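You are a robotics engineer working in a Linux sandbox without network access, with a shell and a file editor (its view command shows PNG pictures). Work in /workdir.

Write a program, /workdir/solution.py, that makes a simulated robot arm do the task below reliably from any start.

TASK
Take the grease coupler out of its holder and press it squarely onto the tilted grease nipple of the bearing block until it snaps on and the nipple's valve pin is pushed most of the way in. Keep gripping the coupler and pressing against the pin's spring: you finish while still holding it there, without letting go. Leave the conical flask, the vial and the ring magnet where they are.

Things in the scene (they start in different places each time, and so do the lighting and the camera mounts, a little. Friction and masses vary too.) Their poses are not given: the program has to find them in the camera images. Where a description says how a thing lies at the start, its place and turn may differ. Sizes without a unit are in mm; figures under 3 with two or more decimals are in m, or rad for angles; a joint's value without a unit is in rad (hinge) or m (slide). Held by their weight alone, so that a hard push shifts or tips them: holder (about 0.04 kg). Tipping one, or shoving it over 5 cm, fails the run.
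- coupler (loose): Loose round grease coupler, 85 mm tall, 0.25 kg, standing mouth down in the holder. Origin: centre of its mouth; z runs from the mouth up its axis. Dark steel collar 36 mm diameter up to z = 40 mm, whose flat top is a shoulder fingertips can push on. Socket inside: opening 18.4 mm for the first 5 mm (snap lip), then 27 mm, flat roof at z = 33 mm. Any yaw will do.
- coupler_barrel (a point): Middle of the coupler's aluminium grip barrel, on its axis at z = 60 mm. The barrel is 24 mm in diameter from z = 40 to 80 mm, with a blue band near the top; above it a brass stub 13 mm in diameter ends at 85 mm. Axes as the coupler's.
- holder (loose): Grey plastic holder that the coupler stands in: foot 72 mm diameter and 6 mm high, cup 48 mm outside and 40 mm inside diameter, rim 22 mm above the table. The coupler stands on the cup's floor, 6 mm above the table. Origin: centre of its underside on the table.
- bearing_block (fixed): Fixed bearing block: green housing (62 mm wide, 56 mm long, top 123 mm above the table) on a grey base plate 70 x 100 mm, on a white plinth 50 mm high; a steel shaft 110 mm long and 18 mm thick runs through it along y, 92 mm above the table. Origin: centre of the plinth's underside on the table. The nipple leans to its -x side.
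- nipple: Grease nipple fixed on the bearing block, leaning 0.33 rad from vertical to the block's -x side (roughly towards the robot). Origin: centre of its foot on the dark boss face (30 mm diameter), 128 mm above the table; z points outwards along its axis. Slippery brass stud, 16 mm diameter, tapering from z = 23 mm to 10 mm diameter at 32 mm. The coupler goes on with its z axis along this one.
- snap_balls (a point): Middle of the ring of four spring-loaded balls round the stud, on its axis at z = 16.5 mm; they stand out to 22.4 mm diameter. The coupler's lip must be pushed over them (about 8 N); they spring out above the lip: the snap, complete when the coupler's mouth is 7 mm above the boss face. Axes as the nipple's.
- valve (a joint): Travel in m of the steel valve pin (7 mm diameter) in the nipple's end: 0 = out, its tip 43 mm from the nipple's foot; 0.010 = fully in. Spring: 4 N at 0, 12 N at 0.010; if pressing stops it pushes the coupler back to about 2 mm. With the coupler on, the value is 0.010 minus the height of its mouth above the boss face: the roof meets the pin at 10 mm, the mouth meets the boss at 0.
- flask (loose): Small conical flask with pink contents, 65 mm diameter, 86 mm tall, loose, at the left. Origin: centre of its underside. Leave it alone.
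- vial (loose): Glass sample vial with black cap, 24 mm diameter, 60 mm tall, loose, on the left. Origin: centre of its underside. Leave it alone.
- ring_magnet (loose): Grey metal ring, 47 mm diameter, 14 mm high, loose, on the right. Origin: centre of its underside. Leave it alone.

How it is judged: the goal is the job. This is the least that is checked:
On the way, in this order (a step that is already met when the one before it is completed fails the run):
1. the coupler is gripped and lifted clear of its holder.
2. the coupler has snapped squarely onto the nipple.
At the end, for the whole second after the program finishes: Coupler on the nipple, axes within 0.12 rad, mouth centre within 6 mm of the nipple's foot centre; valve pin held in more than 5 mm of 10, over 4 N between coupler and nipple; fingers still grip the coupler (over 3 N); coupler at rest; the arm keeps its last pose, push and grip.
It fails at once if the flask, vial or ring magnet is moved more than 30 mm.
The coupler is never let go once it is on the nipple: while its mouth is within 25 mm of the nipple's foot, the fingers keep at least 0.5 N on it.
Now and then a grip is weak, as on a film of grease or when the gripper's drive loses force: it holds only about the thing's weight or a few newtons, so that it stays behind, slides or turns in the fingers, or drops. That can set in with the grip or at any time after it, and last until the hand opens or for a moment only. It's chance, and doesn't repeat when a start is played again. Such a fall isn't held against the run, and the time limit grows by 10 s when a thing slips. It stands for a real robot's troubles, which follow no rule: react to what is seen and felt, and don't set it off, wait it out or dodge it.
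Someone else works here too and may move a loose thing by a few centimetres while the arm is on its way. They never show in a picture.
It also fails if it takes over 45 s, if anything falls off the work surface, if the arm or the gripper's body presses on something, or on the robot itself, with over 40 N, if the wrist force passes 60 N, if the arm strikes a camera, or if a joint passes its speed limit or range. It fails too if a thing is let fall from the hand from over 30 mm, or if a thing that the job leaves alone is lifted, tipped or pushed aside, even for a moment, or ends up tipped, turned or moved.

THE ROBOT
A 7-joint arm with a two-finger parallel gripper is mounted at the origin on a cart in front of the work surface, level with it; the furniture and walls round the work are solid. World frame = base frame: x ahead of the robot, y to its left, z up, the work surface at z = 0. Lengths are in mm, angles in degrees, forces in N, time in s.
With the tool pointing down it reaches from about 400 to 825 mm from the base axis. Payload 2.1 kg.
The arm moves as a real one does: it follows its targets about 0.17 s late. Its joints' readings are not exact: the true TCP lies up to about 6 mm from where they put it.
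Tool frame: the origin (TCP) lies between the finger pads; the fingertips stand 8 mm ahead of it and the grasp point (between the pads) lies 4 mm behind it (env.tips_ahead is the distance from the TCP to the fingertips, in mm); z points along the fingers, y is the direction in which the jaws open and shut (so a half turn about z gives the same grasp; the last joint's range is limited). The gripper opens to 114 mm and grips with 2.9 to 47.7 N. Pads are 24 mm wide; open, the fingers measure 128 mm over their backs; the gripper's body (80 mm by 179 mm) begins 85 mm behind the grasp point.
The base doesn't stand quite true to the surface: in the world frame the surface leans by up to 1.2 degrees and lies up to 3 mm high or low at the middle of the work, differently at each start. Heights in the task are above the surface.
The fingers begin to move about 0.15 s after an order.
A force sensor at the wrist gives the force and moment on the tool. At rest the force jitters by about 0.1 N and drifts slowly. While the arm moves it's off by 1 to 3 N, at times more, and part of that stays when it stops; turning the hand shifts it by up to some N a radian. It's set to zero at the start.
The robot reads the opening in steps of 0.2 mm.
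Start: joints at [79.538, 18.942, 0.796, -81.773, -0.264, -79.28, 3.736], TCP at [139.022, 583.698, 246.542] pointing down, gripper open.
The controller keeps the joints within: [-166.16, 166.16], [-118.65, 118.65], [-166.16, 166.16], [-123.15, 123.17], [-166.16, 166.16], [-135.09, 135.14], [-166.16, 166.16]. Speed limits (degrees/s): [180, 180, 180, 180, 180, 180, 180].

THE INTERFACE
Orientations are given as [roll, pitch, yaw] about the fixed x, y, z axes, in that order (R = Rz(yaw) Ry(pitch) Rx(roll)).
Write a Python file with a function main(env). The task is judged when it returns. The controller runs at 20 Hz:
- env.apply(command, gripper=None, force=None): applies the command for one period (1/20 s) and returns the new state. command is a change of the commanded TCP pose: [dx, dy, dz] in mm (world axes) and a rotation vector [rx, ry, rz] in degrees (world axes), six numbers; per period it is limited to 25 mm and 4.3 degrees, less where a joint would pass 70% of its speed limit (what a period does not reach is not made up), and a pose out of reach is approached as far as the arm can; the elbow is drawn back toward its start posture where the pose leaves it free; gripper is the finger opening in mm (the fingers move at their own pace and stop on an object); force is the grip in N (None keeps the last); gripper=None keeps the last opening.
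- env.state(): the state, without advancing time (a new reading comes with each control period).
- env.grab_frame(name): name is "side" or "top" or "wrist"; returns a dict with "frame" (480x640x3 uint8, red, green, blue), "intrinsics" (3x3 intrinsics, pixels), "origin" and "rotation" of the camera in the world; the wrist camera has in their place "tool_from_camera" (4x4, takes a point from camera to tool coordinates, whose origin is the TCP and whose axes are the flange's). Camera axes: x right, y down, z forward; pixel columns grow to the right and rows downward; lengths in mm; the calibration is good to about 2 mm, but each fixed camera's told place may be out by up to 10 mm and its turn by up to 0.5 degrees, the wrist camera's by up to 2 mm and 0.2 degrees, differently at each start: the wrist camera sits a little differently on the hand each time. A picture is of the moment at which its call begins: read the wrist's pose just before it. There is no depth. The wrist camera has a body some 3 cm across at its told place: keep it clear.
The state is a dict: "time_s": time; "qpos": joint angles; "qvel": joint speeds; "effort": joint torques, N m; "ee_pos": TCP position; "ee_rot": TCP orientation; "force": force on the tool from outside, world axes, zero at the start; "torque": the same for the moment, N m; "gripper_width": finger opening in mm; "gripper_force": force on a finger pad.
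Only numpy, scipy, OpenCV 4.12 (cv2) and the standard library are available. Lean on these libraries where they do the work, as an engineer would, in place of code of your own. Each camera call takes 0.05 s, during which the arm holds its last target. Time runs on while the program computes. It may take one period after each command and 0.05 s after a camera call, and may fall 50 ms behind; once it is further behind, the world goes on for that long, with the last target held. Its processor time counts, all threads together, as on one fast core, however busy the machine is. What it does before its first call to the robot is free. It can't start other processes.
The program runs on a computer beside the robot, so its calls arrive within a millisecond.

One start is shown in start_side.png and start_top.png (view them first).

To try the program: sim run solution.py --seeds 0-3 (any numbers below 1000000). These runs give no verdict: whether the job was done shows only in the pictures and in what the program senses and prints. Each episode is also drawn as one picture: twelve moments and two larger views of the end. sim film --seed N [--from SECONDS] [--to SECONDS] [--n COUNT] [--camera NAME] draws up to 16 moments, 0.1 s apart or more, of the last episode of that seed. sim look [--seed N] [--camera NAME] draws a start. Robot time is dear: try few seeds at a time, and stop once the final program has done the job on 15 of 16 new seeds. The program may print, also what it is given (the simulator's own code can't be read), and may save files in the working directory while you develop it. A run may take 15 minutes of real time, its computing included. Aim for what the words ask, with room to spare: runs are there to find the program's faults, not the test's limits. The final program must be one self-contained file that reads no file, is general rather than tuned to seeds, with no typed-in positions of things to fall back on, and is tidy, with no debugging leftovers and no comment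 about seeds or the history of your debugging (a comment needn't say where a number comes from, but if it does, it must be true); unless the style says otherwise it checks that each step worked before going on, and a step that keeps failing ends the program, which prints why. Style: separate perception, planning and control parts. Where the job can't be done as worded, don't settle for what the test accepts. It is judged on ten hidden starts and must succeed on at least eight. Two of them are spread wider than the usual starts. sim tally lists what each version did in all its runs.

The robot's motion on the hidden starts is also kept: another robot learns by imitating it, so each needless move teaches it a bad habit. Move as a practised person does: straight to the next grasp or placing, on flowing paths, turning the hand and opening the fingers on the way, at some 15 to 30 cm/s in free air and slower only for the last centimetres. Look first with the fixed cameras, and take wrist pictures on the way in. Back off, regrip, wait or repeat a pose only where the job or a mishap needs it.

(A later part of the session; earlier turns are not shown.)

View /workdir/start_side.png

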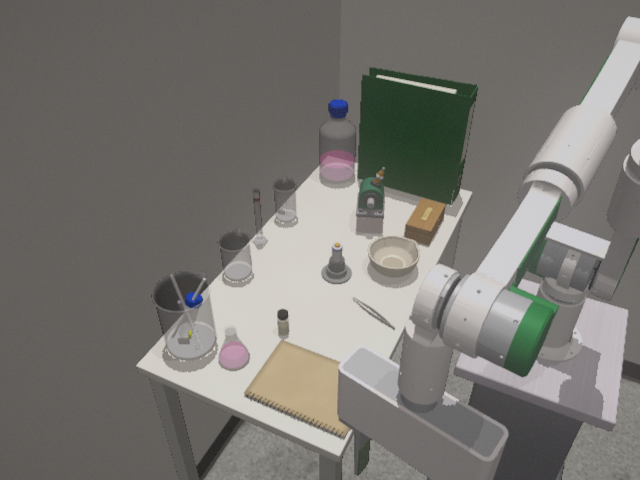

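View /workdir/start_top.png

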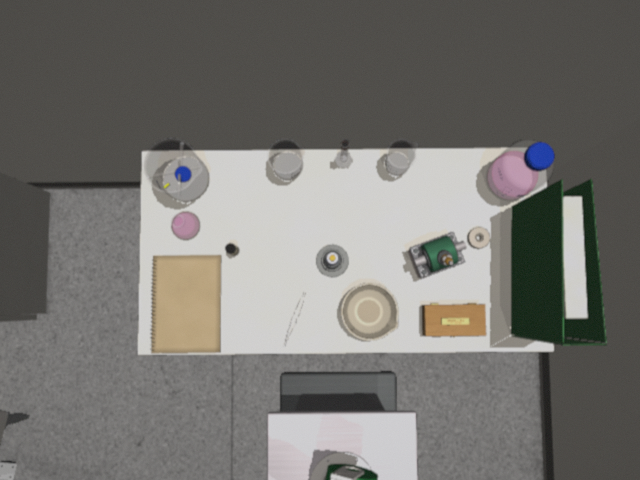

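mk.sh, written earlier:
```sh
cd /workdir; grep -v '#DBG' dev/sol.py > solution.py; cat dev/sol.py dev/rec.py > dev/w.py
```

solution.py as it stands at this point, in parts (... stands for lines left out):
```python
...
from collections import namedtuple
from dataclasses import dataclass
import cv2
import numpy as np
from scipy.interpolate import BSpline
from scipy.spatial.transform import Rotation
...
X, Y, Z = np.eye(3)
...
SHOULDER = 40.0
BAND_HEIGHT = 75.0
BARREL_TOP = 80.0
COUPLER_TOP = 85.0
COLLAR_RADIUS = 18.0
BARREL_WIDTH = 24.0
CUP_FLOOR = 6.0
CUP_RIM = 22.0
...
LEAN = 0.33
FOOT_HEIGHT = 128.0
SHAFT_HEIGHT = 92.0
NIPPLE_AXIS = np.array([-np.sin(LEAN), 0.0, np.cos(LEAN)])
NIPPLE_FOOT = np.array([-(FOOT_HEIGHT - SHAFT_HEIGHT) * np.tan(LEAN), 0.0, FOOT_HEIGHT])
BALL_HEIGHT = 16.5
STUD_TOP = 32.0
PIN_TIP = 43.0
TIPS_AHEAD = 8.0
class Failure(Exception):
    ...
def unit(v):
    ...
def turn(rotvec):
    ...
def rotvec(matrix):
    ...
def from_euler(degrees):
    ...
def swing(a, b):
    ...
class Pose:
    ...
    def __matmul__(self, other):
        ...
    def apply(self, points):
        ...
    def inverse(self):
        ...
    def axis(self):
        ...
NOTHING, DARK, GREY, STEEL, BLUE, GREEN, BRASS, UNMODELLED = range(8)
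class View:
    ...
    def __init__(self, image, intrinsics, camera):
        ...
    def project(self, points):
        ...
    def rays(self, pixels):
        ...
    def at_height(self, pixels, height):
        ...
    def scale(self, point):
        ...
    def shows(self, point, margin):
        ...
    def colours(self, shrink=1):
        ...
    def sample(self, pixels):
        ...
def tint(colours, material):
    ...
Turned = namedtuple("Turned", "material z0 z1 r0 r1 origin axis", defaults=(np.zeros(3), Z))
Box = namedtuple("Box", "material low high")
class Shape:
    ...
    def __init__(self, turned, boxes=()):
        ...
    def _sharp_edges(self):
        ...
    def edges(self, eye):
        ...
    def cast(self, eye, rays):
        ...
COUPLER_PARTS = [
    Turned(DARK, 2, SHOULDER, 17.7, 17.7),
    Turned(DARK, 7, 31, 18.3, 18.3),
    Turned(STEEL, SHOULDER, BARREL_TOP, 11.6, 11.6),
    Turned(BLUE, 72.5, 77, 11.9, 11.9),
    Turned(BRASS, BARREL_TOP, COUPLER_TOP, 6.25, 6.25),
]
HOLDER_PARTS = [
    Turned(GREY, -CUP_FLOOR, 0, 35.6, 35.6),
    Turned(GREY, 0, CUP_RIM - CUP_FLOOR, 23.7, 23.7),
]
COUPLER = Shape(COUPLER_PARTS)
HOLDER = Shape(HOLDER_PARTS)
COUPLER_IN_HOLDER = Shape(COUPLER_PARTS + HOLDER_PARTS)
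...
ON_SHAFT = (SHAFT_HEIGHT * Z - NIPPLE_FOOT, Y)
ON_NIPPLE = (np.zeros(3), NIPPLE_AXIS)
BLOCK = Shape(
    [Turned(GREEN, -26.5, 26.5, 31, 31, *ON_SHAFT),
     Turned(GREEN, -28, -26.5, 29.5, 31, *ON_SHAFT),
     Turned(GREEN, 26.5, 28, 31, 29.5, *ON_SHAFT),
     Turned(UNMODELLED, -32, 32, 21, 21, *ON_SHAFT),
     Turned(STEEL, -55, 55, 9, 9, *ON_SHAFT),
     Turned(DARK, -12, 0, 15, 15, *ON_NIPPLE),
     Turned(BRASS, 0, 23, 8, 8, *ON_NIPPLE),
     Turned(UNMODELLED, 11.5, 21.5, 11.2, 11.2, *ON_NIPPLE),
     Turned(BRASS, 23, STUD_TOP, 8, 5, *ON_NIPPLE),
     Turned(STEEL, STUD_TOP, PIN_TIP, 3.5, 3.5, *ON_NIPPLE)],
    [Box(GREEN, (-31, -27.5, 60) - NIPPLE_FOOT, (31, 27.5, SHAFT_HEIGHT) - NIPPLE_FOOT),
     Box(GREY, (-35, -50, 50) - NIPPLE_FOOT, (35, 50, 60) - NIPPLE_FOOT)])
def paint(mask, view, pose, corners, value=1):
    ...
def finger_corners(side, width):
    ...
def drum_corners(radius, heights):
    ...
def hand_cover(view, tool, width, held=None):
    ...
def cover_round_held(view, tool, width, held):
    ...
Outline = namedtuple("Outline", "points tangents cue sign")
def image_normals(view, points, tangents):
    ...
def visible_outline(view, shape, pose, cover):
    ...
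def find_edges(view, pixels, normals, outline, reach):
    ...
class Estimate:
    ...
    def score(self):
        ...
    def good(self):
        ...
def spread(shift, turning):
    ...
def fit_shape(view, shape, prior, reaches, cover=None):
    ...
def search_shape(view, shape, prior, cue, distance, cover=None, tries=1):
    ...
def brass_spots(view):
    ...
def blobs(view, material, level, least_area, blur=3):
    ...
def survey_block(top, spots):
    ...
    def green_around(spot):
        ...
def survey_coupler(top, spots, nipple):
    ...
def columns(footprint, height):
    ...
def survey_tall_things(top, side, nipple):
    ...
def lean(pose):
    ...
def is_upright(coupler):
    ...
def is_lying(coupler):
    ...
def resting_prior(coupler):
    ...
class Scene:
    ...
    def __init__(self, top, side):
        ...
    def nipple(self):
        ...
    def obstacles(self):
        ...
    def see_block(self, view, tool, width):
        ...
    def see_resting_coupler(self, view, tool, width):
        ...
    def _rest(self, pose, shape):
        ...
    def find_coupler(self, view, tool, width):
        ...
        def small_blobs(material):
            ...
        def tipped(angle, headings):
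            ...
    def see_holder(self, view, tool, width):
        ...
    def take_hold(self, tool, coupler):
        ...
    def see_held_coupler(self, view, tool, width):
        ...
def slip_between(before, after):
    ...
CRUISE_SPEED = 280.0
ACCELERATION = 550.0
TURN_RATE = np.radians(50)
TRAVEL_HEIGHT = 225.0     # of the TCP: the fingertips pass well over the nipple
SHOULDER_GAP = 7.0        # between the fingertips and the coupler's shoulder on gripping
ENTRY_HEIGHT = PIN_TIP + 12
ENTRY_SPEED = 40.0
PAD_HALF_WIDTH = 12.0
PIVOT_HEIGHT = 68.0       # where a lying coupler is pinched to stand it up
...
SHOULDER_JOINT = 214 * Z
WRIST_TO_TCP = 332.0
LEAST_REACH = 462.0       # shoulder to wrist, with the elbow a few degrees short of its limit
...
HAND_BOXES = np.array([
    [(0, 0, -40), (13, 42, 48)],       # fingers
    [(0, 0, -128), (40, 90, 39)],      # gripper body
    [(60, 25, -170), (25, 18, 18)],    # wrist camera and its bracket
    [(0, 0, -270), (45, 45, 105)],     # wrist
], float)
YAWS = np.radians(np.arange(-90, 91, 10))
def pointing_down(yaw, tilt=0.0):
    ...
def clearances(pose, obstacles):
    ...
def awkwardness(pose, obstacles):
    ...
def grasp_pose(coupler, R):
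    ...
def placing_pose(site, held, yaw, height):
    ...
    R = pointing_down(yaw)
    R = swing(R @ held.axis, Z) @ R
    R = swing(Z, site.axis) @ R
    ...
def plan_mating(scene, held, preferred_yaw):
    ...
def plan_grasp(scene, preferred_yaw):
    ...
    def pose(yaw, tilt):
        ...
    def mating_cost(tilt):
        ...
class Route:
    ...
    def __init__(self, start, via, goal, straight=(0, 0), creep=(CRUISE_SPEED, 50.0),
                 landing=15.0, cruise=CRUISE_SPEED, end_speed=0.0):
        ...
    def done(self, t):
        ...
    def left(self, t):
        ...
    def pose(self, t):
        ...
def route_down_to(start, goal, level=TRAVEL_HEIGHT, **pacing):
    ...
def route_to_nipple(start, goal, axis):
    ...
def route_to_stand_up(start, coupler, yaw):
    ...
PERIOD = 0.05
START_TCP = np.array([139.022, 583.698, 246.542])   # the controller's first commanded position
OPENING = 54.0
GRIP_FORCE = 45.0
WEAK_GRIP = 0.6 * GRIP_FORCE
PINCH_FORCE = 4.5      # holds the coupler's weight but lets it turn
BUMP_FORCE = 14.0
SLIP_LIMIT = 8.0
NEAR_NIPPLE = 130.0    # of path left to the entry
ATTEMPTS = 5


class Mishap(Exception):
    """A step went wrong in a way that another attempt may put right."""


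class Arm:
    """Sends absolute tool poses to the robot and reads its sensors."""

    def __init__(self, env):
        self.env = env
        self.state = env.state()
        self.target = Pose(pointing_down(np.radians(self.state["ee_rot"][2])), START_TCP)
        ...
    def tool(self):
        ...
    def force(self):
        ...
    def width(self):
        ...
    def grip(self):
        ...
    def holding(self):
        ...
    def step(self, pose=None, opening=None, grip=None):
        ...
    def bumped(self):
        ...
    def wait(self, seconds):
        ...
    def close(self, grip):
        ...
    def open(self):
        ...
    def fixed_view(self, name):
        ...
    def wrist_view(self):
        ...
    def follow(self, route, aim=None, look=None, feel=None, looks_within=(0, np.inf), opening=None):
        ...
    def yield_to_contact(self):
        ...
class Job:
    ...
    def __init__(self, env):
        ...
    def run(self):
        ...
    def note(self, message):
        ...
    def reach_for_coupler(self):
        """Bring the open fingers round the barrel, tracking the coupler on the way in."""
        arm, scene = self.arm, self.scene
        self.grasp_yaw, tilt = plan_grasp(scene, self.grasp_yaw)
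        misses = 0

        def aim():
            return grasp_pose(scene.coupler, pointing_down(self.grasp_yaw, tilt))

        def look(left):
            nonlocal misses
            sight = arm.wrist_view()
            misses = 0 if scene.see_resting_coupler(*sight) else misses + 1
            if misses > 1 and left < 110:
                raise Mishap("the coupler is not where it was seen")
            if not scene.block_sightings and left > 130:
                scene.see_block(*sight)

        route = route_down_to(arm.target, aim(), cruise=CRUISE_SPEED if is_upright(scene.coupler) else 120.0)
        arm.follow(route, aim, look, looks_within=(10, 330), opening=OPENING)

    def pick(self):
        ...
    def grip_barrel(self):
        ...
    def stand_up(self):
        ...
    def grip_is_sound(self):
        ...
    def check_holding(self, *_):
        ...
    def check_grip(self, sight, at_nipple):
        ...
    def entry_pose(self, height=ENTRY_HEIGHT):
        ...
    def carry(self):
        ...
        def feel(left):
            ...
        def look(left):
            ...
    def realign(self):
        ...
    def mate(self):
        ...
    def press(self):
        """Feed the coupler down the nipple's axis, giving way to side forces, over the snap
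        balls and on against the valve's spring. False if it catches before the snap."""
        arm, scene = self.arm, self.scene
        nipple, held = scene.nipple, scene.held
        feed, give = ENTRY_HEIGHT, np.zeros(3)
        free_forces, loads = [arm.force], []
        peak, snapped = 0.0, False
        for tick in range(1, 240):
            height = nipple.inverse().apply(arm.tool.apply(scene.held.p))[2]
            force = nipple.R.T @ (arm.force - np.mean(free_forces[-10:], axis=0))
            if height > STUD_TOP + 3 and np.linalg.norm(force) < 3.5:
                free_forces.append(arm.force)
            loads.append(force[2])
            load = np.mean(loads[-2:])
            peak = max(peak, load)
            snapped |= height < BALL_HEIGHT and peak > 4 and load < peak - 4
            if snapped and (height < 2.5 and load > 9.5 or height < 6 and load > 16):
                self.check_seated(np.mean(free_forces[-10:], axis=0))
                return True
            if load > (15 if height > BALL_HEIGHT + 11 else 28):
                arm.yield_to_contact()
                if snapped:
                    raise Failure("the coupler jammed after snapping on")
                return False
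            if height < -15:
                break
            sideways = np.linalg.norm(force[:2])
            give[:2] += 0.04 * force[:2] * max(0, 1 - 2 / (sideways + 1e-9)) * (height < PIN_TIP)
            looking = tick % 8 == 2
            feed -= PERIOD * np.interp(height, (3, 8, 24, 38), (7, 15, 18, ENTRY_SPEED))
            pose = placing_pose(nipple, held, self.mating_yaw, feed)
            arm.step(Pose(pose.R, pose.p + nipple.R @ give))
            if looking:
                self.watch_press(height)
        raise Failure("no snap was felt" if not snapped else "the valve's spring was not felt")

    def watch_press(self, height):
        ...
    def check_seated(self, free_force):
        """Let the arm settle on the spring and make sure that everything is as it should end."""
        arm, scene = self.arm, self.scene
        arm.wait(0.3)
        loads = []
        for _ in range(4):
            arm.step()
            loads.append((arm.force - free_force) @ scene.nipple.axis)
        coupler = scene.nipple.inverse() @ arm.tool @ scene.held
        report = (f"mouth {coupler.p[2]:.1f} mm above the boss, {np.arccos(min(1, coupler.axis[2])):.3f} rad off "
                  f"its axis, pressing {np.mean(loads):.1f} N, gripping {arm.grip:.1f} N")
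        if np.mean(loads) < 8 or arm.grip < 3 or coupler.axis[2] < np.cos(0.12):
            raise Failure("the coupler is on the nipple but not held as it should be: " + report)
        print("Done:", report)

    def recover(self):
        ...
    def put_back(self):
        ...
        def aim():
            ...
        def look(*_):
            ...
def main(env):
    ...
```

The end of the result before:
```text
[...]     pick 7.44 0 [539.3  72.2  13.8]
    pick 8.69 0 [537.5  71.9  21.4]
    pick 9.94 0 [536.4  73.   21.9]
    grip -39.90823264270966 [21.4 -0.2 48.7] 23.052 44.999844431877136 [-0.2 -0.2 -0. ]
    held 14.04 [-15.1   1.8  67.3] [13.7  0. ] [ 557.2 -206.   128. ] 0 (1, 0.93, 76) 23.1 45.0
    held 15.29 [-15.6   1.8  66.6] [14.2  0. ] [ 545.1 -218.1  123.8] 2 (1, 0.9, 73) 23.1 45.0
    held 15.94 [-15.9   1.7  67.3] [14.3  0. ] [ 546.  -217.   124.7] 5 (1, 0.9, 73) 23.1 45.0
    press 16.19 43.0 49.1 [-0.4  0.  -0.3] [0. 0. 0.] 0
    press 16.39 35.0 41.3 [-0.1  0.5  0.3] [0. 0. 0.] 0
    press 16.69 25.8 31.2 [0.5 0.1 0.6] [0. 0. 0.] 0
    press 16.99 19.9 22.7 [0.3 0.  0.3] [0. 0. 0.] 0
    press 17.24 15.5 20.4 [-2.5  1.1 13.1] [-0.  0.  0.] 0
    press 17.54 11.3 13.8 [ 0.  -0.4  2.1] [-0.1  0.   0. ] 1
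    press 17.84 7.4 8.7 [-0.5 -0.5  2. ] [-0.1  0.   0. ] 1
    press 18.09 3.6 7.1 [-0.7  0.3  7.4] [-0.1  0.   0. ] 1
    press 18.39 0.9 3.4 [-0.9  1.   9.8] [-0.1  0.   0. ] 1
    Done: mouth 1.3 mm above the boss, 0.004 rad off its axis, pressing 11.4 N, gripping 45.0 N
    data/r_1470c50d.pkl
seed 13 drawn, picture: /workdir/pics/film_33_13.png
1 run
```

```bash
cd /workdir; python3 - <<'E'
s=open('dev/sol.py').read()
def rep(a,b):
    global s
    assert s.count(a)==1,(a,s.count(a)); s=s.replace(a,b)
rep("        misses = 0\n\n        def aim","        planned_for, misses = scene.coupler, 0\n\n        def aim")
rep('''                raise Mishap("the coupler is not where it was seen")
''','''                raise Mishap("the coupler is not where it was seen")
            if np.linalg.norm(scene.coupler.p - planned_for.p) > 25 and clearances(aim(), scene.obstacles).min() < 5:
                raise Mishap("the coupler has been moved to where the hand needs another turn")
''')
rep("height < 2.5 and load > 9.5 or height < 6 and load > 16","height < 2.5 and load > SEATED_LOAD or height < 6 and load > BOSS_LOAD")
rep("if load > (15 if height > BALL_HEIGHT + 11 else 28):","if load > (CATCH_LOAD if height > BALL_HEIGHT + 11 else JAM_LOAD):")
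rep("ATTEMPTS = 5\n",'''ATTEMPTS = 5

# Loads along the nipple's axis.
SEATED_LOAD = 10.0     # the valve's spring with the pin three quarters in
BOSS_LOAD = 16.0       # more than the spring can give: the mouth is on the boss
CATCH_LOAD = 15.0      # above the balls: the lip has missed the stud
JAM_LOAD = 28.0
''')
i=s.index("        coupler = scene.nipple.inverse() @ arm.tool"); j=s.index('            raise Failure("the coupler is on the nipple but')
s=s[:i]+'''        load = np.mean(loads)
        scene.see_held_coupler(*arm.wrist_view())
        skew = lean(scene.nipple.inverse() @ arm.tool @ scene.held)
        report = (f"pressing {load:.1f} N (valve about {np.interp(load, (4, 12), (0, 10)):.1f} mm in), "
                  f"{skew:.3f} rad off the axis, gripping {arm.grip:.1f} N")
        if load < 8 or arm.grip < 3 or skew > 0.12:
'''+s[j:]
open('dev/sol.py','w').write(s)
E
sh dev/mk.sh; python3 -m pyflakes solution.py 2>&1 | head; awk 'length>120{print FILENAME": "FNR}' solution.py; wc -l solution.py; sed -n '/^def search_shape/,/^# Control/p' solution.py
```

```bash
cd /workdir; sed -n '/^# Control/,$p' solution.py
```

```text
1249 solution.py
def search_shape(view, shape, prior, cue, distance, cover=None, tries=1):
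    """Fit a shape that may lie some distance from the prior: slide the edges of its `cue`
    material over the picture, and refine from the places where they match best."""
    outline = visible_outline(view, shape, prior.pose, None)
    chosen = outline.cue == cue
    if chosen.sum() < 8:
        return Estimate(prior.pose, prior.covariance)
    points = prior.pose.apply(outline.points[chosen])
    pixels, normals = image_normals(view, points, outline.tangents[chosen] @ prior.pose.R.T)
    inward = 3 * normals * outline.sign[chosen, None]
    scale = view.scale(points.mean(axis=0))
    span = int(min(distance * scale, 200) / 2)
    image = np.pad(tint(view.colours(2), cue).clip(0, 0.35), span + 2, mode="edge")
    score = np.zeros((2 * span + 1,) * 2, np.float32)
    for side in (-1, 1):
        for u, v in ((pixels + side * inward) / 2 + 2.25).astype(int):
            score += side * image[v:v + 2 * span + 1, u:u + 2 * span + 1]
    best = Estimate(prior.pose, prior.covariance)
    for _ in range(tries):
        peak = cv2.minMaxLoc(score)[3]
        cv2.circle(score, peak, 8, -1e3, -1)
        centre = points.mean(axis=0)
        moved = view.at_height(view.project(centre) + 2 * (np.array(peak) - span), centre[2])
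        start = Estimate(Pose(prior.pose.R, prior.pose.p + moved - centre), prior.covariance)
        best = max(best, fit_shape(view, shape, start, (10, 6, 3, 2), cover), key=lambda fit: fit.score)
        if best.good:
            break
    return best


def brass_spots(view):
    """Pixels of small brass-coloured spots in a fixed camera's picture, clearest first."""
    brass = cv2.GaussianBlur(tint(view.colours(), BRASS), (0, 0), 1.4)
    ring = np.pad(np.zeros((13, 13), np.uint8), 1, constant_values=1)
    contrast = brass - cv2.dilate(brass, ring)
    rows, columns = np.nonzero((contrast == cv2.dilate(contrast, np.ones((9, 9)))) & (contrast > 0.06))
    return np.c_[columns, rows][np.argsort(-contrast[rows, columns])[:5]].astype(float)


def blobs(view, material, level, least_area, blur=3):
    """Mask and centre pixel of each patch of a material's colour."""
    mask = (cv2.blur(tint(view.colours(), material), (blur, blur)) > level).astype(np.uint8)
    count, labels, stats, centres = cv2.connectedComponentsWithStats(mask)
    return [((labels == i).astype(np.uint8), centres[i])
            for i in range(1, count) if stats[i, cv2.CC_STAT_AREA] >= least_area]


def survey_block(top, spots):
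    """The nipple's pose from the overhead picture: a brass spot amid the green housing."""
    def green_around(spot):
        return (tint(cv2.getRectSubPix(top.image, (31, 31), spot) * top.balance, GREEN) > 0.08).mean()

    spot = max(spots, key=green_around)
    best = None
    for yaw in np.radians(np.arange(-60, 61, 20)):
        R = turn(yaw * Z)
        foot = top.at_height(spot, FOOT_HEIGHT + 22 * NIPPLE_AXIS[2]) - 22 * R @ NIPPLE_AXIS
        fit = fit_shape(top, BLOCK, Estimate(Pose(R, foot), spread((3, 3, 0.5), (0.005, 0.005, 0.3))), (5, 3, 2))
        if best is None or fit.support > best.support:
            best = fit
    if best.support < 0.3:
        raise Failure("the bearing block was not found in the overhead picture")
    return best.pose


def survey_coupler(top, spots, nipple):
    """The standing coupler's pose from the overhead picture."""
    fits = []
    for spot in spots:
        mouth = top.at_height(spot, CUP_FLOOR + COUPLER_TOP) - COUPLER_TOP * Z
        if np.linalg.norm((mouth - nipple.p)[:2]) > 45:
            prior = Estimate(Pose(np.eye(3), mouth), spread((2, 2, 0.5), 0.005))
            fits.append(fit_shape(top, COUPLER_IN_HOLDER, prior, (3, 2)))
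    best = max(fits, key=lambda fit: fit.support, default=None)
    if best is None or best.support < 0.4:
        raise Failure("the coupler was not found in the overhead picture")
    return best.pose


def columns(footprint, height):
    """Points up the vertical lines through a footprint, from its top downwards."""
    return np.array([(x, y, z) for x, y in footprint[:, :2] for z in np.arange(height, 40, -35)]).reshape(-1, 3)


def survey_tall_things(top, side, nipple):
    """Points on the things that stand high enough for the hand's body to meet."""
    points = [np.zeros((0, 3))]
    # The upright binder: the outline of its green patch nearest the camera is its footprint.
    for mask, centre in blobs(top, GREEN, 0.04, 1500, blur=5):
        if np.linalg.norm(top.at_height(centre, FOOT_HEIGHT) - nipple.p) > 60:
            cv2.fillConvexPoly(mask, cv2.convexHull(cv2.findNonZero(mask)), 1)
            contour = cv2.findContours(mask, cv2.RETR_EXTERNAL, cv2.CHAIN_APPROX_NONE)[0][0]
            points.append(columns(top.at_height(contour[::8, 0], 0.0), 350))
    # The large glass vessels show by their blue parts, which both cameras see.
    angles = np.linspace(0, 2 * np.pi, 18, endpoint=False)
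    rim = 60 * np.c_[np.cos(angles), np.sin(angles)]
    side_rays = [side.rays(centre) for _, centre in blobs(side, BLUE, 0.25, 60)]
    for _, centre in blobs(top, BLUE, 0.25, 60):
        for ray in side_rays:
            directions = np.c_[top.rays(centre), -ray]
            (depth, _), miss = np.linalg.lstsq(directions, side.camera.p - top.camera.p, rcond=None)[:2]
            blue = top.camera.p + depth * directions[:, 0]
            if miss[0] < 40 ** 2 and blue[2] > 40:
                points.append(columns(blue[:2] + rim, max(blue[2] + 30, 170)))
    return np.vstack(points)


def lean(pose):
    return np.arccos(np.clip(pose.axis[2], -1, 1))


def is_upright(coupler):
    return lean(coupler) < 0.12


def is_lying(coupler):
    return lean(coupler) > 0.9


def resting_prior(coupler):
    """A guess at a resting coupler; only if it is upright is its direction well known."""
    if is_upright(coupler):
        return Estimate(Pose(np.eye(3), coupler.p), spread(5, (0.012, 0.012, 0.001)))
    return Estimate(coupler, spread(5, 0.15))


class Scene:
    """What is known of the parts: surveyed by the fixed cameras, refined by the wrist camera."""

    def __init__(self, top, side):
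        spots = brass_spots(top)
        self.block = Estimate(survey_block(top, spots), spread((12, 12, 5), (0.015, 0.015, 0.08)))
        self.block_sightings = 0
        self.tall_things = survey_tall_things(top, side, self.block.pose)
        self.coupler = survey_coupler(top, spots, self.block.pose)   # where it last rested
        self.coupler_shape = COUPLER_IN_HOLDER
        self.seat = self.coupler                                     # where it last stood upright
        self.held = None                                             # in the tool frame, while gripped

    @property
    def nipple(self):
        """Pose of the nipple's foot, z along its axis."""
        return Pose(self.block.pose.R @ turn(-LEAN * Y), self.block.pose.p)

    @property
    def obstacles(self):
        return np.vstack([self.tall_things, self.block.pose.apply(BLOCK.points[::5])])

    def see_block(self, view, tool, width):
        """Refine the block's pose; False if this picture does not show it well."""
        if not view.shows(self.block.pose.p, 50):
            return False
        cover = hand_cover(view, tool, width, self.held)
        # The arm's own errors change as it moves, so older sightings count for less.
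        prior = Estimate(self.block.pose, self.block.covariance + spread(0.7, 0.002))
        fit = fit_shape(view, BLOCK, prior, (10, 4, 2), cover) if self.block_sightings else prior
        if not fit.good:
            prior.covariance += spread((5, 5, 1), 0)
            fit = search_shape(view, BLOCK, prior, GREEN, 35, cover)
        if fit.good:
            self.block = fit
            self.block_sightings += 1
        return fit.good

    def see_resting_coupler(self, view, tool, width):
        """Refine the coupler's pose, following it if it was moved; False if it is not seen."""
        if not view.shows(self.coupler.apply(COUPLER_TOP * Z), 30):
            return False
        cue, distance = (BLUE, 20) if is_lying(self.coupler) else (BRASS, 80)
        fit = search_shape(view, self.coupler_shape, resting_prior(self.coupler), cue, distance,
                           hand_cover(view, tool, width), tries=2)
        if fit.good:
            self._rest(fit.pose, self.coupler_shape)
        return fit.good

    def _rest(self, pose, shape):
        self.coupler, self.coupler_shape = pose, shape
        if shape is COUPLER_IN_HOLDER or (is_upright(pose) and np.linalg.norm(pose.p - self.seat.p) > 40):
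            self.seat = pose

    def find_coupler(self, view, tool, width):
        """Look for the coupler anywhere in a wrist picture: upright, leaning or lying."""
        def small_blobs(material):
            centres = [centre for mask, centre in blobs(view, material, 0.22, 25) if mask.sum() < 3000]
            return sorted(centres, key=lambda centre: np.linalg.norm(centre - view.project(tool.p * (1, 1, 0))))

        def tipped(angle, headings):
            return [turn(heading * Z) @ turn(angle * Y) for heading in np.linspace(0, 2 * np.pi, headings + 1)[1:]]

        guesses = []
        for centre in small_blobs(BRASS)[:3]:
            for shape, floor in ((COUPLER_IN_HOLDER, CUP_FLOOR), (COUPLER, 0.0)):
                guesses.append((shape, Pose(np.eye(3), view.at_height(centre, floor + COUPLER_TOP) - COUPLER_TOP * Z)))
            for R in tipped(0.2, 6) + tipped(0.5, 10):
                stub = COUPLER_TOP * R[:, 2]
                guesses.append((COUPLER, Pose(R, view.at_height(centre, COLLAR_RADIUS + stub[2]) - stub)))
        for centre in small_blobs(BLUE)[:2]:
            band = view.at_height(centre, COLLAR_RADIUS + 8) - 8 * Z
            guesses += [(COUPLER, Pose(R, band - BAND_HEIGHT * R[:, 2])) for R in tipped(np.pi / 2, 18)]
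        cover = hand_cover(view, tool, width)
        fits = [(fit_shape(view, shape, resting_prior(pose), (14, 8, 4, 2), cover), shape) for shape, pose in guesses]
        fits = [(fit, shape) for fit, shape in fits if fit.good]
        if fits:
            fit, shape = max(fits, key=lambda pair: pair[0].score * pair[0].matches)
            self._rest(fit.pose, shape)
        return bool(fits)

    def see_holder(self, view, tool, width):
        """Refine the place of the empty holder, if that is where the coupler stood."""
        prior = Estimate(self.seat, spread((5, 5, 0.5), 0.001))
        fit = fit_shape(view, HOLDER, prior, (14, 6, 3, 2), hand_cover(view, tool, width, self.held))
        if fit.support > 0.65 and fit.matches > 30:
            self.seat = fit.pose

    def take_hold(self, tool, coupler):
        """The fingers have shut on a coupler: their flat pads set its barrel square between them."""
        seen = tool.inverse() @ coupler
        self.held = Pose(swing(Z, unit(seen.axis * (1, 0, 1))), seen.p)

    def see_held_coupler(self, view, tool, width):
        """Update the coupler's pose in the hand; False if it is not seen there."""
        in_tool = View(view.image, view.K, tool.inverse() @ view.camera)
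        # The pads let the coupler slide along them and turn about the jaws' axis only.
        freedom = spread((3, 1, 4), (0.001, 0.05, 0.001))
        hanging = swing(self.held.axis, tool.R[2] * (1, 0, 1)) @ self.held.R
        depth = np.linalg.norm(self.held.p)
        guesses = [self.held] + [Pose(R, -(depth + slide) * R[:, 2])
                                 for slide in (8, 20, 32, -6) for R in (self.held.R, hanging)]
        fits = []
        for guess in guesses:
            cover = cover_round_held(view, tool, width, guess)
            fits.append(fit_shape(in_tool, COUPLER, Estimate(guess, freedom), (14, 6, 3, 2), cover))
            if fits[-1].score > 0.75:
                break
        best = max(fits, key=lambda fit: fit.score)
        if best.good:
            self.held = best.pose
        return best.good


def slip_between(before, after):
    """How far, in mm, the coupler's mouth or top has moved between two poses in the hand."""
    ends = np.array([0 * Z, COUPLER_TOP * Z])
    return np.linalg.norm(after.apply(ends) - before.apply(ends), axis=1).max()


# ======================================================================================
# Planning
# ======================================================================================

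CRUISE_SPEED = 280.0
ACCELERATION = 550.0
TURN_RATE = np.radians(50)
TRAVEL_HEIGHT = 225.0     # of the TCP: the fingertips pass well over the nipple
SHOULDER_GAP = 7.0        # between the fingertips and the coupler's shoulder on gripping
ENTRY_HEIGHT = PIN_TIP + 12
ENTRY_SPEED = 40.0
PAD_HALF_WIDTH = 12.0
PIVOT_HEIGHT = 68.0       # where a lying coupler is pinched to stand it up

# The arm, fitted to its own joint and TCP readings.
SHOULDER_JOINT = 214 * Z
WRIST_TO_TCP = 332.0
LEAST_REACH = 462.0       # shoulder to wrist, with the elbow a few degrees short of its limit

# Boxes round the hand in the tool frame, as (centre, half size).
HAND_BOXES = np.array([
    [(0, 0, -40), (13, 42, 48)],       # fingers
    [(0, 0, -128), (40, 90, 39)],      # gripper body
    [(60, 25, -170), (25, 18, 18)],    # wrist camera and its bracket
    [(0, 0, -270), (45, 45, 105)],     # wrist
], float)
YAWS = np.radians(np.arange(-90, 91, 10))


def pointing_down(yaw, tilt=0.0):
    """Hand orientation; a tilt about the jaws' axis leans the wrist towards the camera's side."""
    return turn(yaw * Z) @ turn(np.pi * X) @ turn(-tilt * Y)


def clearances(pose, obstacles):
    """Distance from each of the hand's boxes to the nearest obstacle point, up to 40 mm."""
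    near = obstacles[np.linalg.norm((obstacles - pose.p)[:, :2], axis=1) < 280]
    outside = abs(pose.inverse().apply(near)[:, None] - HAND_BOXES[:, 0]) - HAND_BOXES[:, 1]
    distance = np.linalg.norm(outside.clip(0), axis=2) + outside.max(axis=2).clip(None, 0)
    return distance.min(axis=0, initial=40)


def awkwardness(pose, obstacles):
    """Penalty for a hand pose that comes near obstacles or folds the elbow to its limit."""
    reach = np.linalg.norm(pose.p - WRIST_TO_TCP * pose.axis - SHOULDER_JOINT)
    return (((40 - clearances(pose, obstacles)) / 12) ** 3).sum() + max(0, LEAST_REACH - reach)


def grasp_pose(coupler, R):
    """The hand, turned to R, on the barrel: above the shoulder, or near the top if it lies."""
    if is_lying(coupler):
        return Pose(R, coupler.apply(PIVOT_HEIGHT * Z) + (PAD_HALF_WIDTH * abs(R[2, 0]) - 1.5) * Z)
    tips = abs(coupler.axis @ R) @ (PAD_HALF_WIDTH, 0, TIPS_AHEAD)
    return Pose(R, coupler.apply((SHOULDER + SHOULDER_GAP + tips) * Z))


def placing_pose(site, held, yaw, height):
    """The tool pose that puts the held coupler's mouth on a site's axis, at a height above it."""
    R = pointing_down(yaw)
    R = swing(R @ held.axis, Z) @ R
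    R = swing(Z, site.axis) @ R
    return Pose(R, site.apply(height * Z) - R @ held.p)


def plan_mating(scene, held, preferred_yaw):
    """Cost and yaw of the easiest way to hold the coupler on the nipple."""
    return min((max(awkwardness(placing_pose(scene.nipple, held, yaw, height), scene.tall_things)
                    for height in (0, ENTRY_HEIGHT)) + 4 * abs(yaw - preferred_yaw), yaw) for yaw in YAWS)


def plan_grasp(scene, preferred_yaw):
    """Yaw and tilt of the hand for gripping the coupler.

    An upright or leaning coupler is gripped in line with the fingers, but for a small tilt if
    the nipple is so near the base that the elbow could not follow. A lying one is gripped across.
    """
    coupler, obstacles = scene.coupler, scene.obstacles

    def pose(yaw, tilt):
        return grasp_pose(coupler, pointing_down(yaw, tilt))

    def mating_cost(tilt):
        return plan_mating(scene, pose(0, tilt).inverse() @ coupler, 0.0)[0] + 40 * tilt

    # The survey's outlines err on the large side, hence the negative gaps.
    heading = (np.arctan2(coupler.axis[1], coupler.axis[0]) + np.pi / 2) % np.pi - np.pi / 2
    if is_upright(coupler):
        wanted_tilt = min(np.radians((0, 5, 10, 15)), key=mating_cost)
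        choices, least_gap = [(yaw, wanted_tilt) for yaw in YAWS], -15
    elif is_lying(coupler):
        wanted_tilt = 0.0
        choices, least_gap = [(heading, tilt) for tilt in np.radians(np.arange(-30, 31, 10))], 3
        if clearances(route_to_stand_up(pose(heading, 0.0), coupler, heading).goal, obstacles).min() < 0:
            choices = []
    else:
        wanted_tilt = np.copysign(lean(coupler), coupler.axis[0])
        choices, least_gap = [(heading, share * wanted_tilt) for share in (1.0, 0.5, 0.0)], -5
    choices = [choice for choice in choices if clearances(pose(*choice), obstacles).min() > least_gap]
    if not choices:
        raise Failure("there is no room for the hand at the coupler")
    return min(choices, key=lambda choice: awkwardness(pose(*choice), obstacles)
               + 4 * abs(choice[0] - preferred_yaw) + 10 * abs(choice[1] - wanted_tilt))


class Route:
    """A smooth timed path from a pose to a goal, shaped by control points.

    The hand does its turning between `straight[0]` mm from the start and `straight[1]` mm
    from the end, and keeps to the speeds `creep` over the first 15 mm and the last `landing` mm.
    """

    def __init__(self, start, via, goal, straight=(0, 0), creep=(CRUISE_SPEED, 50.0),
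                 landing=15.0, cruise=CRUISE_SPEED, end_speed=0.0):
        control = np.array([start.p, *via, goal.p])
        degree = min(3, len(control) - 1)
        knots = np.r_[[0] * degree, np.linspace(0, 1, len(control) - degree + 1), [1] * degree]
        self.points = BSpline(knots, control, degree)(np.linspace(0, 1, 200))
        chords = np.diff(self.points, axis=0)
        steps = np.linalg.norm(chords, axis=1) + 1e-6
        self.arc = np.r_[0, np.cumsum(steps)]
        self.start, self.goal, self.straight = start, goal, straight
        self.turning = rotvec(goal.R @ start.R.T)
        share = ((self.arc - straight[0]) / max(self.arc[-1] - sum(straight), 1e-6)).clip(0, 1)
        self.turned = share * share * (3 - 2 * share)

        bend = np.linalg.norm(np.diff(unit(chords), axis=0), axis=1) / steps[1:]
        twist = np.linalg.norm(self.turning) * np.gradient(self.turned, self.arc)
        speed = np.minimum(np.sqrt(1.5 * ACCELERATION / (np.r_[0, bend, 0] + 1e-9)), TURN_RATE / (twist + 1e-9))
        speed = speed.clip(None, cruise)
        for zone, limit in zip((self.arc < 15, self.arc > self.arc[-1] - landing), creep):
            speed[zone] = speed[zone].clip(None, limit)
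        speed[0], speed[-1] = 0.0, end_speed
        for i, step in enumerate(steps):
            speed[i + 1] = min(speed[i + 1], np.sqrt(speed[i] ** 2 + 2 * ACCELERATION * step))
        for i, step in reversed(list(enumerate(steps))):
            speed[i] = min(speed[i], np.sqrt(speed[i + 1] ** 2 + 1.4 * ACCELERATION * step))
        self.times = np.r_[0, np.cumsum(2 * steps / (speed[1:] + speed[:-1]))]
        self.duration = self.times[-1]

    def done(self, t):
        return np.interp(t, self.times, self.arc)

    def left(self, t):
        return self.arc[-1] - self.done(t)

    def pose(self, t):
        return Pose(turn(np.interp(t, self.times, self.turned) * self.turning) @ self.start.R,
                    np.array([np.interp(t, self.times, self.points[:, i]) for i in range(3)]))


def route_down_to(start, goal, level=TRAVEL_HEIGHT, **pacing):
    """Cross at a level, sweeping round the base, and curve down onto the goal."""
    distance, height = np.linalg.norm((goal.p - start.p)[:2]), start.p[2] - goal.p[2]
    aligned = distance < 12 and np.linalg.norm(rotvec(goal.R @ start.R.T)) < 0.3
    if aligned or (distance < 50 and height > 70):
        via = [goal.p + share * height * Z for share in (0.85, 0.5)]
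        return Route(start, via, goal, straight=(0, height / 2), **pacing)
    rise = max(0.0, level - start.p[2])
    origin, above = start.p + rise * Z, np.r_[goal.p[:2], level]
    via = [start.p + rise / 2 * Z, origin] if rise > 5 else []
    if distance > 300:
        middle = (origin + above) / 2
        middle[:2] = unit(middle[:2]) * (np.linalg.norm(start.p[:2]) + np.linalg.norm(goal.p[:2])) / 2
        via += [middle, above + 130 * unit(middle - above)]
    drop = level - goal.p[2]
    via += [above, goal.p + 0.55 * drop * Z, goal.p + 0.25 * drop * Z]
    return Route(start, via, goal, straight=(rise / 2, drop / 2), **pacing)


def route_to_nipple(start, goal, axis):
    """Lift straight out of the holder, arc over, and come down the nipple's axis."""
    peak = goal.p + 45 * axis
    across = (peak - start.p) * (1, 1, 0)
    rise = peak[2] - 25 - start.p[2]
    via = [peak + 8 * Z - 0.35 * across, peak, goal.p + 20 * axis]
    if rise > 5:
        via = [start.p + 0.13 * rise * Z, start.p + 0.32 * rise * Z, start.p + rise * Z + 0.05 * across] + via
    return Route(start, via, goal, straight=(max(0.0, 0.18 * rise), 25), creep=(70.0, 60.0), end_speed=ENTRY_SPEED)


def route_to_stand_up(start, coupler, yaw):
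    """Swing the pinched top of a lying coupler up about the lower edge of its mouth."""
    hinge = unit(np.cross(coupler.axis, Z))
    edge = coupler.p - COLLAR_RADIUS * np.cross(hinge, coupler.axis)
    lever = coupler.apply(PIVOT_HEIGHT * Z) - edge
    points = [start.p - lever + turn(angle * hinge) @ lever for angle in np.linspace(0, lean(coupler), 9)]
    return Route(start, points[1:-1], Pose(pointing_down(yaw), points[-1]), creep=(40.0, 40.0), cruise=90.0)


# ======================================================================================
# Control
```

```text
# Control
# ======================================================================================

PERIOD = 0.05
START_TCP = np.array([139.022, 583.698, 246.542])   # the controller's first commanded position
OPENING = 54.0
GRIP_FORCE = 45.0
WEAK_GRIP = 0.6 * GRIP_FORCE
PINCH_FORCE = 4.5      # holds the coupler's weight but lets it turn
BUMP_FORCE = 14.0
SLIP_LIMIT = 8.0
NEAR_NIPPLE = 130.0    # of path left to the entry
ATTEMPTS = 5

# Loads along the nipple's axis.
SEATED_LOAD = 10.0     # the valve's spring with the pin three quarters in
BOSS_LOAD = 16.0       # more than the spring can give: the mouth is on the boss
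CATCH_LOAD = 15.0      # above the balls: the lip has missed the stud
JAM_LOAD = 28.0


class Mishap(Exception):
    """A step went wrong in a way that another attempt may put right."""


class Arm:
    """Sends absolute tool poses to the robot and reads its sensors."""

    def __init__(self, env):
        self.env = env
        self.state = env.state()
        self.target = Pose(pointing_down(np.radians(self.state["ee_rot"][2])), START_TCP)
        self.usual_force = self.force
        self.bumps = 0

    @property
    def tool(self):
        return Pose(from_euler(self.state["ee_rot"]), np.array(self.state["ee_pos"]))

    @property
    def force(self):
        return np.array(self.state["force"])

    @property
    def width(self):
        return self.state["gripper_width"]

    @property
    def grip(self):
        return self.state["gripper_force"]

    @property
    def holding(self):
        return self.width > BARREL_WIDTH - 3

    def step(self, pose=None, opening=None, grip=None):
        """Move the commanded pose towards a pose for one period, within the controller's limits."""
        pose = pose or self.target
        shift, twist = pose.p - self.target.p, rotvec(pose.R @ self.target.R.T)
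        share = 1 / max(1, np.linalg.norm(shift) / 24, np.degrees(np.linalg.norm(twist)) / 4.2)
        self.target = Pose(turn(share * twist) @ self.target.R, self.target.p + share * shift)
        self.state = self.env.apply(share * np.r_[shift, np.degrees(twist)], opening, grip)
        # The force sensor's zero wanders as the hand turns, so only a sudden change is a bump.
        self.usual_force = self.usual_force + 0.12 * (self.force - self.usual_force)

    @property
    def bumped(self):
        return np.linalg.norm(self.force - self.usual_force) > BUMP_FORCE

    def wait(self, seconds):
        for _ in range(round(seconds / PERIOD)):
            self.step()

    def close(self, grip):
        """Shut the fingers until they stop."""
        for tick in range(30):
            before = self.width
            self.step(opening=0.0, grip=grip)
            if tick > 3 and before - self.width < 0.5:
                return

    def open(self):
        for _ in range(20):
            self.step(opening=OPENING, grip=GRIP_FORCE)
            if self.width > OPENING - 8:
                return

    def fixed_view(self, name):
        shot = self.env.grab_frame(name)
        return View(shot["frame"], shot["intrinsics"], Pose(from_euler(shot["rotation"]), np.array(shot["origin"])))

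    def wrist_view(self):
        """A wrist picture, with the tool's pose and the finger opening at that moment."""
        self.state = self.env.state()
        shot = self.env.grab_frame("wrist")
        mount = np.array(shot["tool_from_camera"])
        camera = self.tool @ Pose(mount[:3, :3], mount[:3, 3])
        return View(shot["frame"], shot["intrinsics"], camera), self.tool, self.width

    def follow(self, route, aim=None, look=None, feel=None, looks_within=(0, np.inf), opening=None):
        """Run along a route, easing over to the goal that aim() gives as the pictures improve it.

        feel(left) is called every period with the distance left, look(left) every few periods
        while that is within `looks_within`. If either raises a Mishap, the arm brakes along
        the route before passing the Mishap on.
        """
        t, tick, pace, looked, mishap = 0.0, 0, 1.0, False, None
        correction, rate, error = np.zeros((3, 6))
        while t < route.duration or np.linalg.norm(error[:3]) > 2.5:
            tick += 1
            looking = (look is not None and not mishap and tick % 4 == 0
                       and looks_within[0] < route.left(t) < looks_within[1])
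            # A picture holds the target for one period: share that period's travel round it.
            dt = PERIOD * (1 + (looking + looked) / 2)
            if aim is not None and route.done(t) > route.straight[0]:
                goal = aim()
                error = np.r_[goal.p - route.goal.p, rotvec(goal.R @ route.goal.R.T)] - correction
                rate += dt * (40 * error - 11 * rate)
                correction += dt * rate
            off_line = np.linalg.norm(error[:3]) > max(4.0, 0.25 * (route.left(t) - 40))
            pace = np.clip(pace + (-0.3 if mishap or off_line else 0.2), 0, 1)
            if mishap and pace == 0:
                break
            t += pace * dt
            pose = route.pose(t)
            self.step(Pose(turn(correction[3:]) @ pose.R, pose.p + correction[:3]), opening)
            if self.bumped:
                self.yield_to_contact()
                self.bumps += 1
                raise (Mishap if self.bumps == 1 else Failure)("the hand ran into something")
            try:
                if feel is not None and not mishap:
                    feel(route.left(t))
                if looking:
                    look(route.left(t))
            except Mishap as raised:
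                mishap = raised
            looked = looking
        if mishap:
            raise mishap

    def yield_to_contact(self):
        """Drop the lead that the commanded pose has on the arm, and back away from the force."""
        away = Pose(self.tool.R, self.tool.p + 10 * unit(self.force - self.usual_force))
        for _ in range(8):
            self.step(away)


class Job:
    """The steps of the task, each checked, and the ways back from a mishap."""

    def __init__(self, env):
        self.arm = Arm(env)
        self.scene = Scene(self.arm.fixed_view("top"), self.arm.fixed_view("side"))
        self.grasp_yaw = self.mating_yaw = 0.0   # jaws along the bench, clear of the glassware behind
        self.gripped = None                      # the coupler's pose in the hand when it was gripped

    def run(self):
        for attempt in range(ATTEMPTS):
            try:
                if not self.grip_is_sound():
                    if attempt:
                        self.recover()
                    self.pick()
                self.carry()
                self.mate()
                return
            except Mishap as mishap:
                self.note(mishap)
        raise Failure(f"no success in {ATTEMPTS} attempts")

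    def note(self, message):
        print(f"{self.arm.state['time_s']:.1f} s: {message}")

    def reach_for_coupler(self):
        """Bring the open fingers round the barrel, tracking the coupler on the way in."""
        arm, scene = self.arm, self.scene
        self.grasp_yaw, tilt = plan_grasp(scene, self.grasp_yaw)
        planned_for, misses = scene.coupler, 0

        def aim():
            return grasp_pose(scene.coupler, pointing_down(self.grasp_yaw, tilt))

        def look(left):
            nonlocal misses
            sight = arm.wrist_view()
            misses = 0 if scene.see_resting_coupler(*sight) else misses + 1
            if misses > 1 and left < 110:
                raise Mishap("the coupler is not where it was seen")
            if np.linalg.norm(scene.coupler.p - planned_for.p) > 25 and clearances(aim(), scene.obstacles).min() < 5:
                raise Mishap("the coupler has been moved to where the hand needs another turn")
            if not scene.block_sightings and left > 130:
                scene.see_block(*sight)

        route = route_down_to(arm.target, aim(), cruise=CRUISE_SPEED if is_upright(scene.coupler) else 120.0)
        arm.follow(route, aim, look, looks_within=(10, 330), opening=OPENING)

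    def pick(self):
        arm, scene = self.arm, self.scene
        self.reach_for_coupler()
        if is_lying(scene.coupler):
            self.stand_up()
        else:
            self.grip_barrel()
            scene.take_hold(arm.tool, scene.coupler)
        self.gripped = scene.held

    def grip_barrel(self):
        arm = self.arm
        arm.close(GRIP_FORCE)
        if abs(arm.width - BARREL_WIDTH) > 2.5:
            raise Mishap(f"the fingers shut to {arm.width:.1f} mm, not on the barrel")
        if arm.grip < WEAK_GRIP:
            raise Mishap(f"the grip is weak ({arm.grip:.1f} N)")

    def stand_up(self):
        """Pinch a lying coupler so lightly that it turns in the fingers, swing it up and grip it."""
        arm, scene = self.arm, self.scene
        arm.close(PINCH_FORCE)
        arm.follow(route_to_stand_up(arm.target, scene.coupler, self.grasp_yaw), feel=self.check_holding)
        self.grip_barrel()
        sight = arm.wrist_view()
        for slope in (0.0, 0.25, 0.5):   # friction may have kept it from turning all the way
            R = swing(Z, unit(Z + slope * scene.coupler.axis))
            scene.take_hold(arm.tool, Pose(R, arm.tool.p - PIVOT_HEIGHT * R[:, 2]))
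            if scene.see_held_coupler(*sight):
                return
        scene.held = None
        raise Mishap("the coupler did not stand up")

    def grip_is_sound(self):
        """True if the coupler is held with full force, just as it was gripped."""
        arm, scene = self.arm, self.scene
        return (scene.held is not None and arm.holding and arm.grip > WEAK_GRIP
                and scene.see_held_coupler(*arm.wrist_view())
                and slip_between(self.gripped, scene.held) < SLIP_LIMIT)

    def check_holding(self, *_):
        if not self.arm.holding:
            raise Mishap("the coupler has left the fingers")

    def check_grip(self, sight, at_nipple):
        """Raise a Mishap if the coupler has slipped. At the nipple, going on is safer than going
        back, so a slip is put up with while the pads still have a fair hold on the barrel."""
        scene = self.scene
        self.check_holding()
        if not scene.see_held_coupler(*sight):
            raise Mishap("the coupler is not seen in the fingers")
        fair_hold = scene.held.p[2] < BARREL_TOP - 4 and scene.held.axis @ self.gripped.axis > np.cos(0.15)
        if slip_between(self.gripped, scene.held) > SLIP_LIMIT and not (at_nipple and fair_hold):
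            raise Mishap("the coupler slips in the fingers")

    def entry_pose(self, height=ENTRY_HEIGHT):
        return placing_pose(self.scene.nipple, self.scene.held, self.mating_yaw, height)

    def carry(self):
        """Lift the coupler and bring it over the nipple, watching both on the way."""
        arm, scene = self.arm, self.scene
        self.mating_yaw = plan_mating(scene, scene.held, self.grasp_yaw)[1]
        route = route_to_nipple(arm.target, self.entry_pose(), scene.nipple.axis)
        weak_periods, near_sightings = 0, 0

        def feel(left):
            nonlocal weak_periods
            self.check_holding()
            weak_periods = weak_periods + 1 if arm.grip < (WEAK_GRIP if left > NEAR_NIPPLE else 4.0) else 0
            if weak_periods > 1:
                raise Mishap(f"the grip has gone weak ({arm.grip:.1f} N)")

        def look(left):
            nonlocal near_sightings
            sight = arm.wrist_view()
            self.check_grip(sight, left < NEAR_NIPPLE)
            near_sightings += scene.see_block(*sight) and left < NEAR_NIPPLE

        arm.follow(route, self.entry_pose, look, feel)
        if not near_sightings:
            self.realign()

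    def realign(self):
        """Back off along the nipple's axis until it is in sight, and come in again."""
        arm, scene = self.arm, self.scene
        arm.follow(Route(arm.target, [], self.entry_pose(ENTRY_HEIGHT + 60), creep=(50.0, CRUISE_SPEED)))
        arm.wait(0.2)
        sight = arm.wrist_view()
        self.check_grip(sight, at_nipple=True)
        if not scene.see_block(*sight):
            raise Failure("the wrist camera cannot make out the bearing block")
        arm.follow(Route(arm.target, [self.entry_pose(ENTRY_HEIGHT + 25).p], self.entry_pose(), end_speed=ENTRY_SPEED))

    def mate(self):
        for attempt in range(ATTEMPTS):
            if attempt:
                self.realign()
            if self.press():
                return
            self.note("the coupler caught on the nipple")
        raise Failure("the coupler will not go over the nipple")

    def press(self):
        """Feed the coupler down the nipple's axis, giving way to side forces, over the snap
        balls and on against the valve's spring. False if it catches before the snap."""
        arm, scene = self.arm, self.scene
        nipple, held = scene.nipple, scene.held
        feed, give = ENTRY_HEIGHT, np.zeros(3)
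        free_forces, loads = [arm.force], []
        peak, snapped = 0.0, False
        for tick in range(1, 240):
            height = nipple.inverse().apply(arm.tool.apply(scene.held.p))[2]
            force = nipple.R.T @ (arm.force - np.mean(free_forces[-10:], axis=0))
            if height > STUD_TOP + 3 and np.linalg.norm(force) < 3.5:
                free_forces.append(arm.force)
            loads.append(force[2])
            load = np.mean(loads[-2:])
            peak = max(peak, load)
            snapped |= height < BALL_HEIGHT and peak > 4 and load < peak - 4
            if snapped and (height < 2.5 and load > SEATED_LOAD or height < 6 and load > BOSS_LOAD):
                self.check_seated(np.mean(free_forces[-10:], axis=0))
                return True
            if load > (CATCH_LOAD if height > BALL_HEIGHT + 11 else JAM_LOAD):
                arm.yield_to_contact()
                if snapped:
                    raise Failure("the coupler jammed after snapping on")
                return False
            if height < -15:
                break
            sideways = np.linalg.norm(force[:2])
            give[:2] += 0.04 * force[:2] * max(0, 1 - 2 / (sideways + 1e-9)) * (height < PIN_TIP)
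            looking = tick % 8 == 2
            feed -= PERIOD * np.interp(height, (3, 8, 24, 38), (7, 15, 18, ENTRY_SPEED))
            pose = placing_pose(nipple, held, self.mating_yaw, feed)
            arm.step(Pose(pose.R, pose.p + nipple.R @ give))
            if looking:
                self.watch_press(height)
        raise Failure("no snap was felt" if not snapped else "the valve's spring was not felt")

    def watch_press(self, height):
        """Off the stud a slip calls for a new grip; on it, the push goes on by the shoulder."""
        arm, scene = self.arm, self.scene
        before = scene.held
        if height > STUD_TOP:
            self.check_grip(arm.wrist_view(), at_nipple=True)
        else:
            scene.see_held_coupler(*arm.wrist_view())
        if slip_between(before, scene.held) < 3:
            scene.held = before

    def check_seated(self, free_force):
        """Let the arm settle on the spring and make sure that everything is as it should end."""
        arm, scene = self.arm, self.scene
        arm.wait(0.3)
        loads = []
        for _ in range(4):
            arm.step()
            loads.append((arm.force - free_force) @ scene.nipple.axis)
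        load = np.mean(loads)
        scene.see_held_coupler(*arm.wrist_view())
        skew = lean(scene.nipple.inverse() @ arm.tool @ scene.held)
        report = (f"pressing {load:.1f} N (valve about {np.interp(load, (4, 12), (0, 10)):.1f} mm in), "
                  f"{skew:.3f} rad off the axis, gripping {arm.grip:.1f} N")
        if load < 8 or arm.grip < 3 or skew > 0.12:
            raise Failure("the coupler is on the nipple but not held as it should be: " + report)
        print("Done:", report)

    def recover(self):
        """Get the coupler out of the hand and at rest, and find out where it is."""
        arm, scene = self.arm, self.scene
        if scene.held is not None and arm.holding:
            self.put_back()
        scene.held = None
        arm.open()
        if scene.see_resting_coupler(*arm.wrist_view()) or scene.find_coupler(*arm.wrist_view()):
            return
        centre = arm.target.p * (1, 1, 0)
        for shift in (0, -70 * X, 140 * unit(scene.coupler.p - centre + Y) * (0, 1, 0), 70 * X):
            vantage = Pose(pointing_down(self.grasp_yaw), centre + shift + (TRAVEL_HEIGHT + 60) * Z)
            arm.follow(Route(arm.target, [np.r_[arm.target.p[:2], vantage.p[2]]], vantage, creep=(CRUISE_SPEED,) * 2))
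            arm.wait(0.2)
            if scene.find_coupler(*arm.wrist_view()):
                return
        raise Failure("the coupler cannot be found")

    def put_back(self):
        """Stand a slipping coupler where it last stood, so that it can be gripped anew."""
        arm, scene = self.arm, self.scene

        def aim():
            return placing_pose(scene.seat, scene.held, self.grasp_yaw, 1.5)

        def look(*_):
            sight = arm.wrist_view()
            scene.see_held_coupler(*sight)
            scene.see_holder(*sight)

        look()
        level = max(arm.target.p[2], aim().p[2] + 60)
        if np.linalg.norm((arm.target.p - scene.nipple.p)[:2]) < 90:
            level = max(level, scene.nipple.p[2] + ENTRY_HEIGHT + 10 + np.linalg.norm(scene.held.p))
        try:
            arm.follow(route_down_to(arm.target, aim(), level, landing=45.0), aim, look, self.check_holding)
        except Mishap:
            if arm.holding and arm.tool.apply(scene.held.p)[2] > scene.seat.p[2] + 12:
                raise
        arm.wait(0.15)


def main(env):
    try:
        Job(env).run()
    except Failure as failure:
        print("Stopped:", failure)
```

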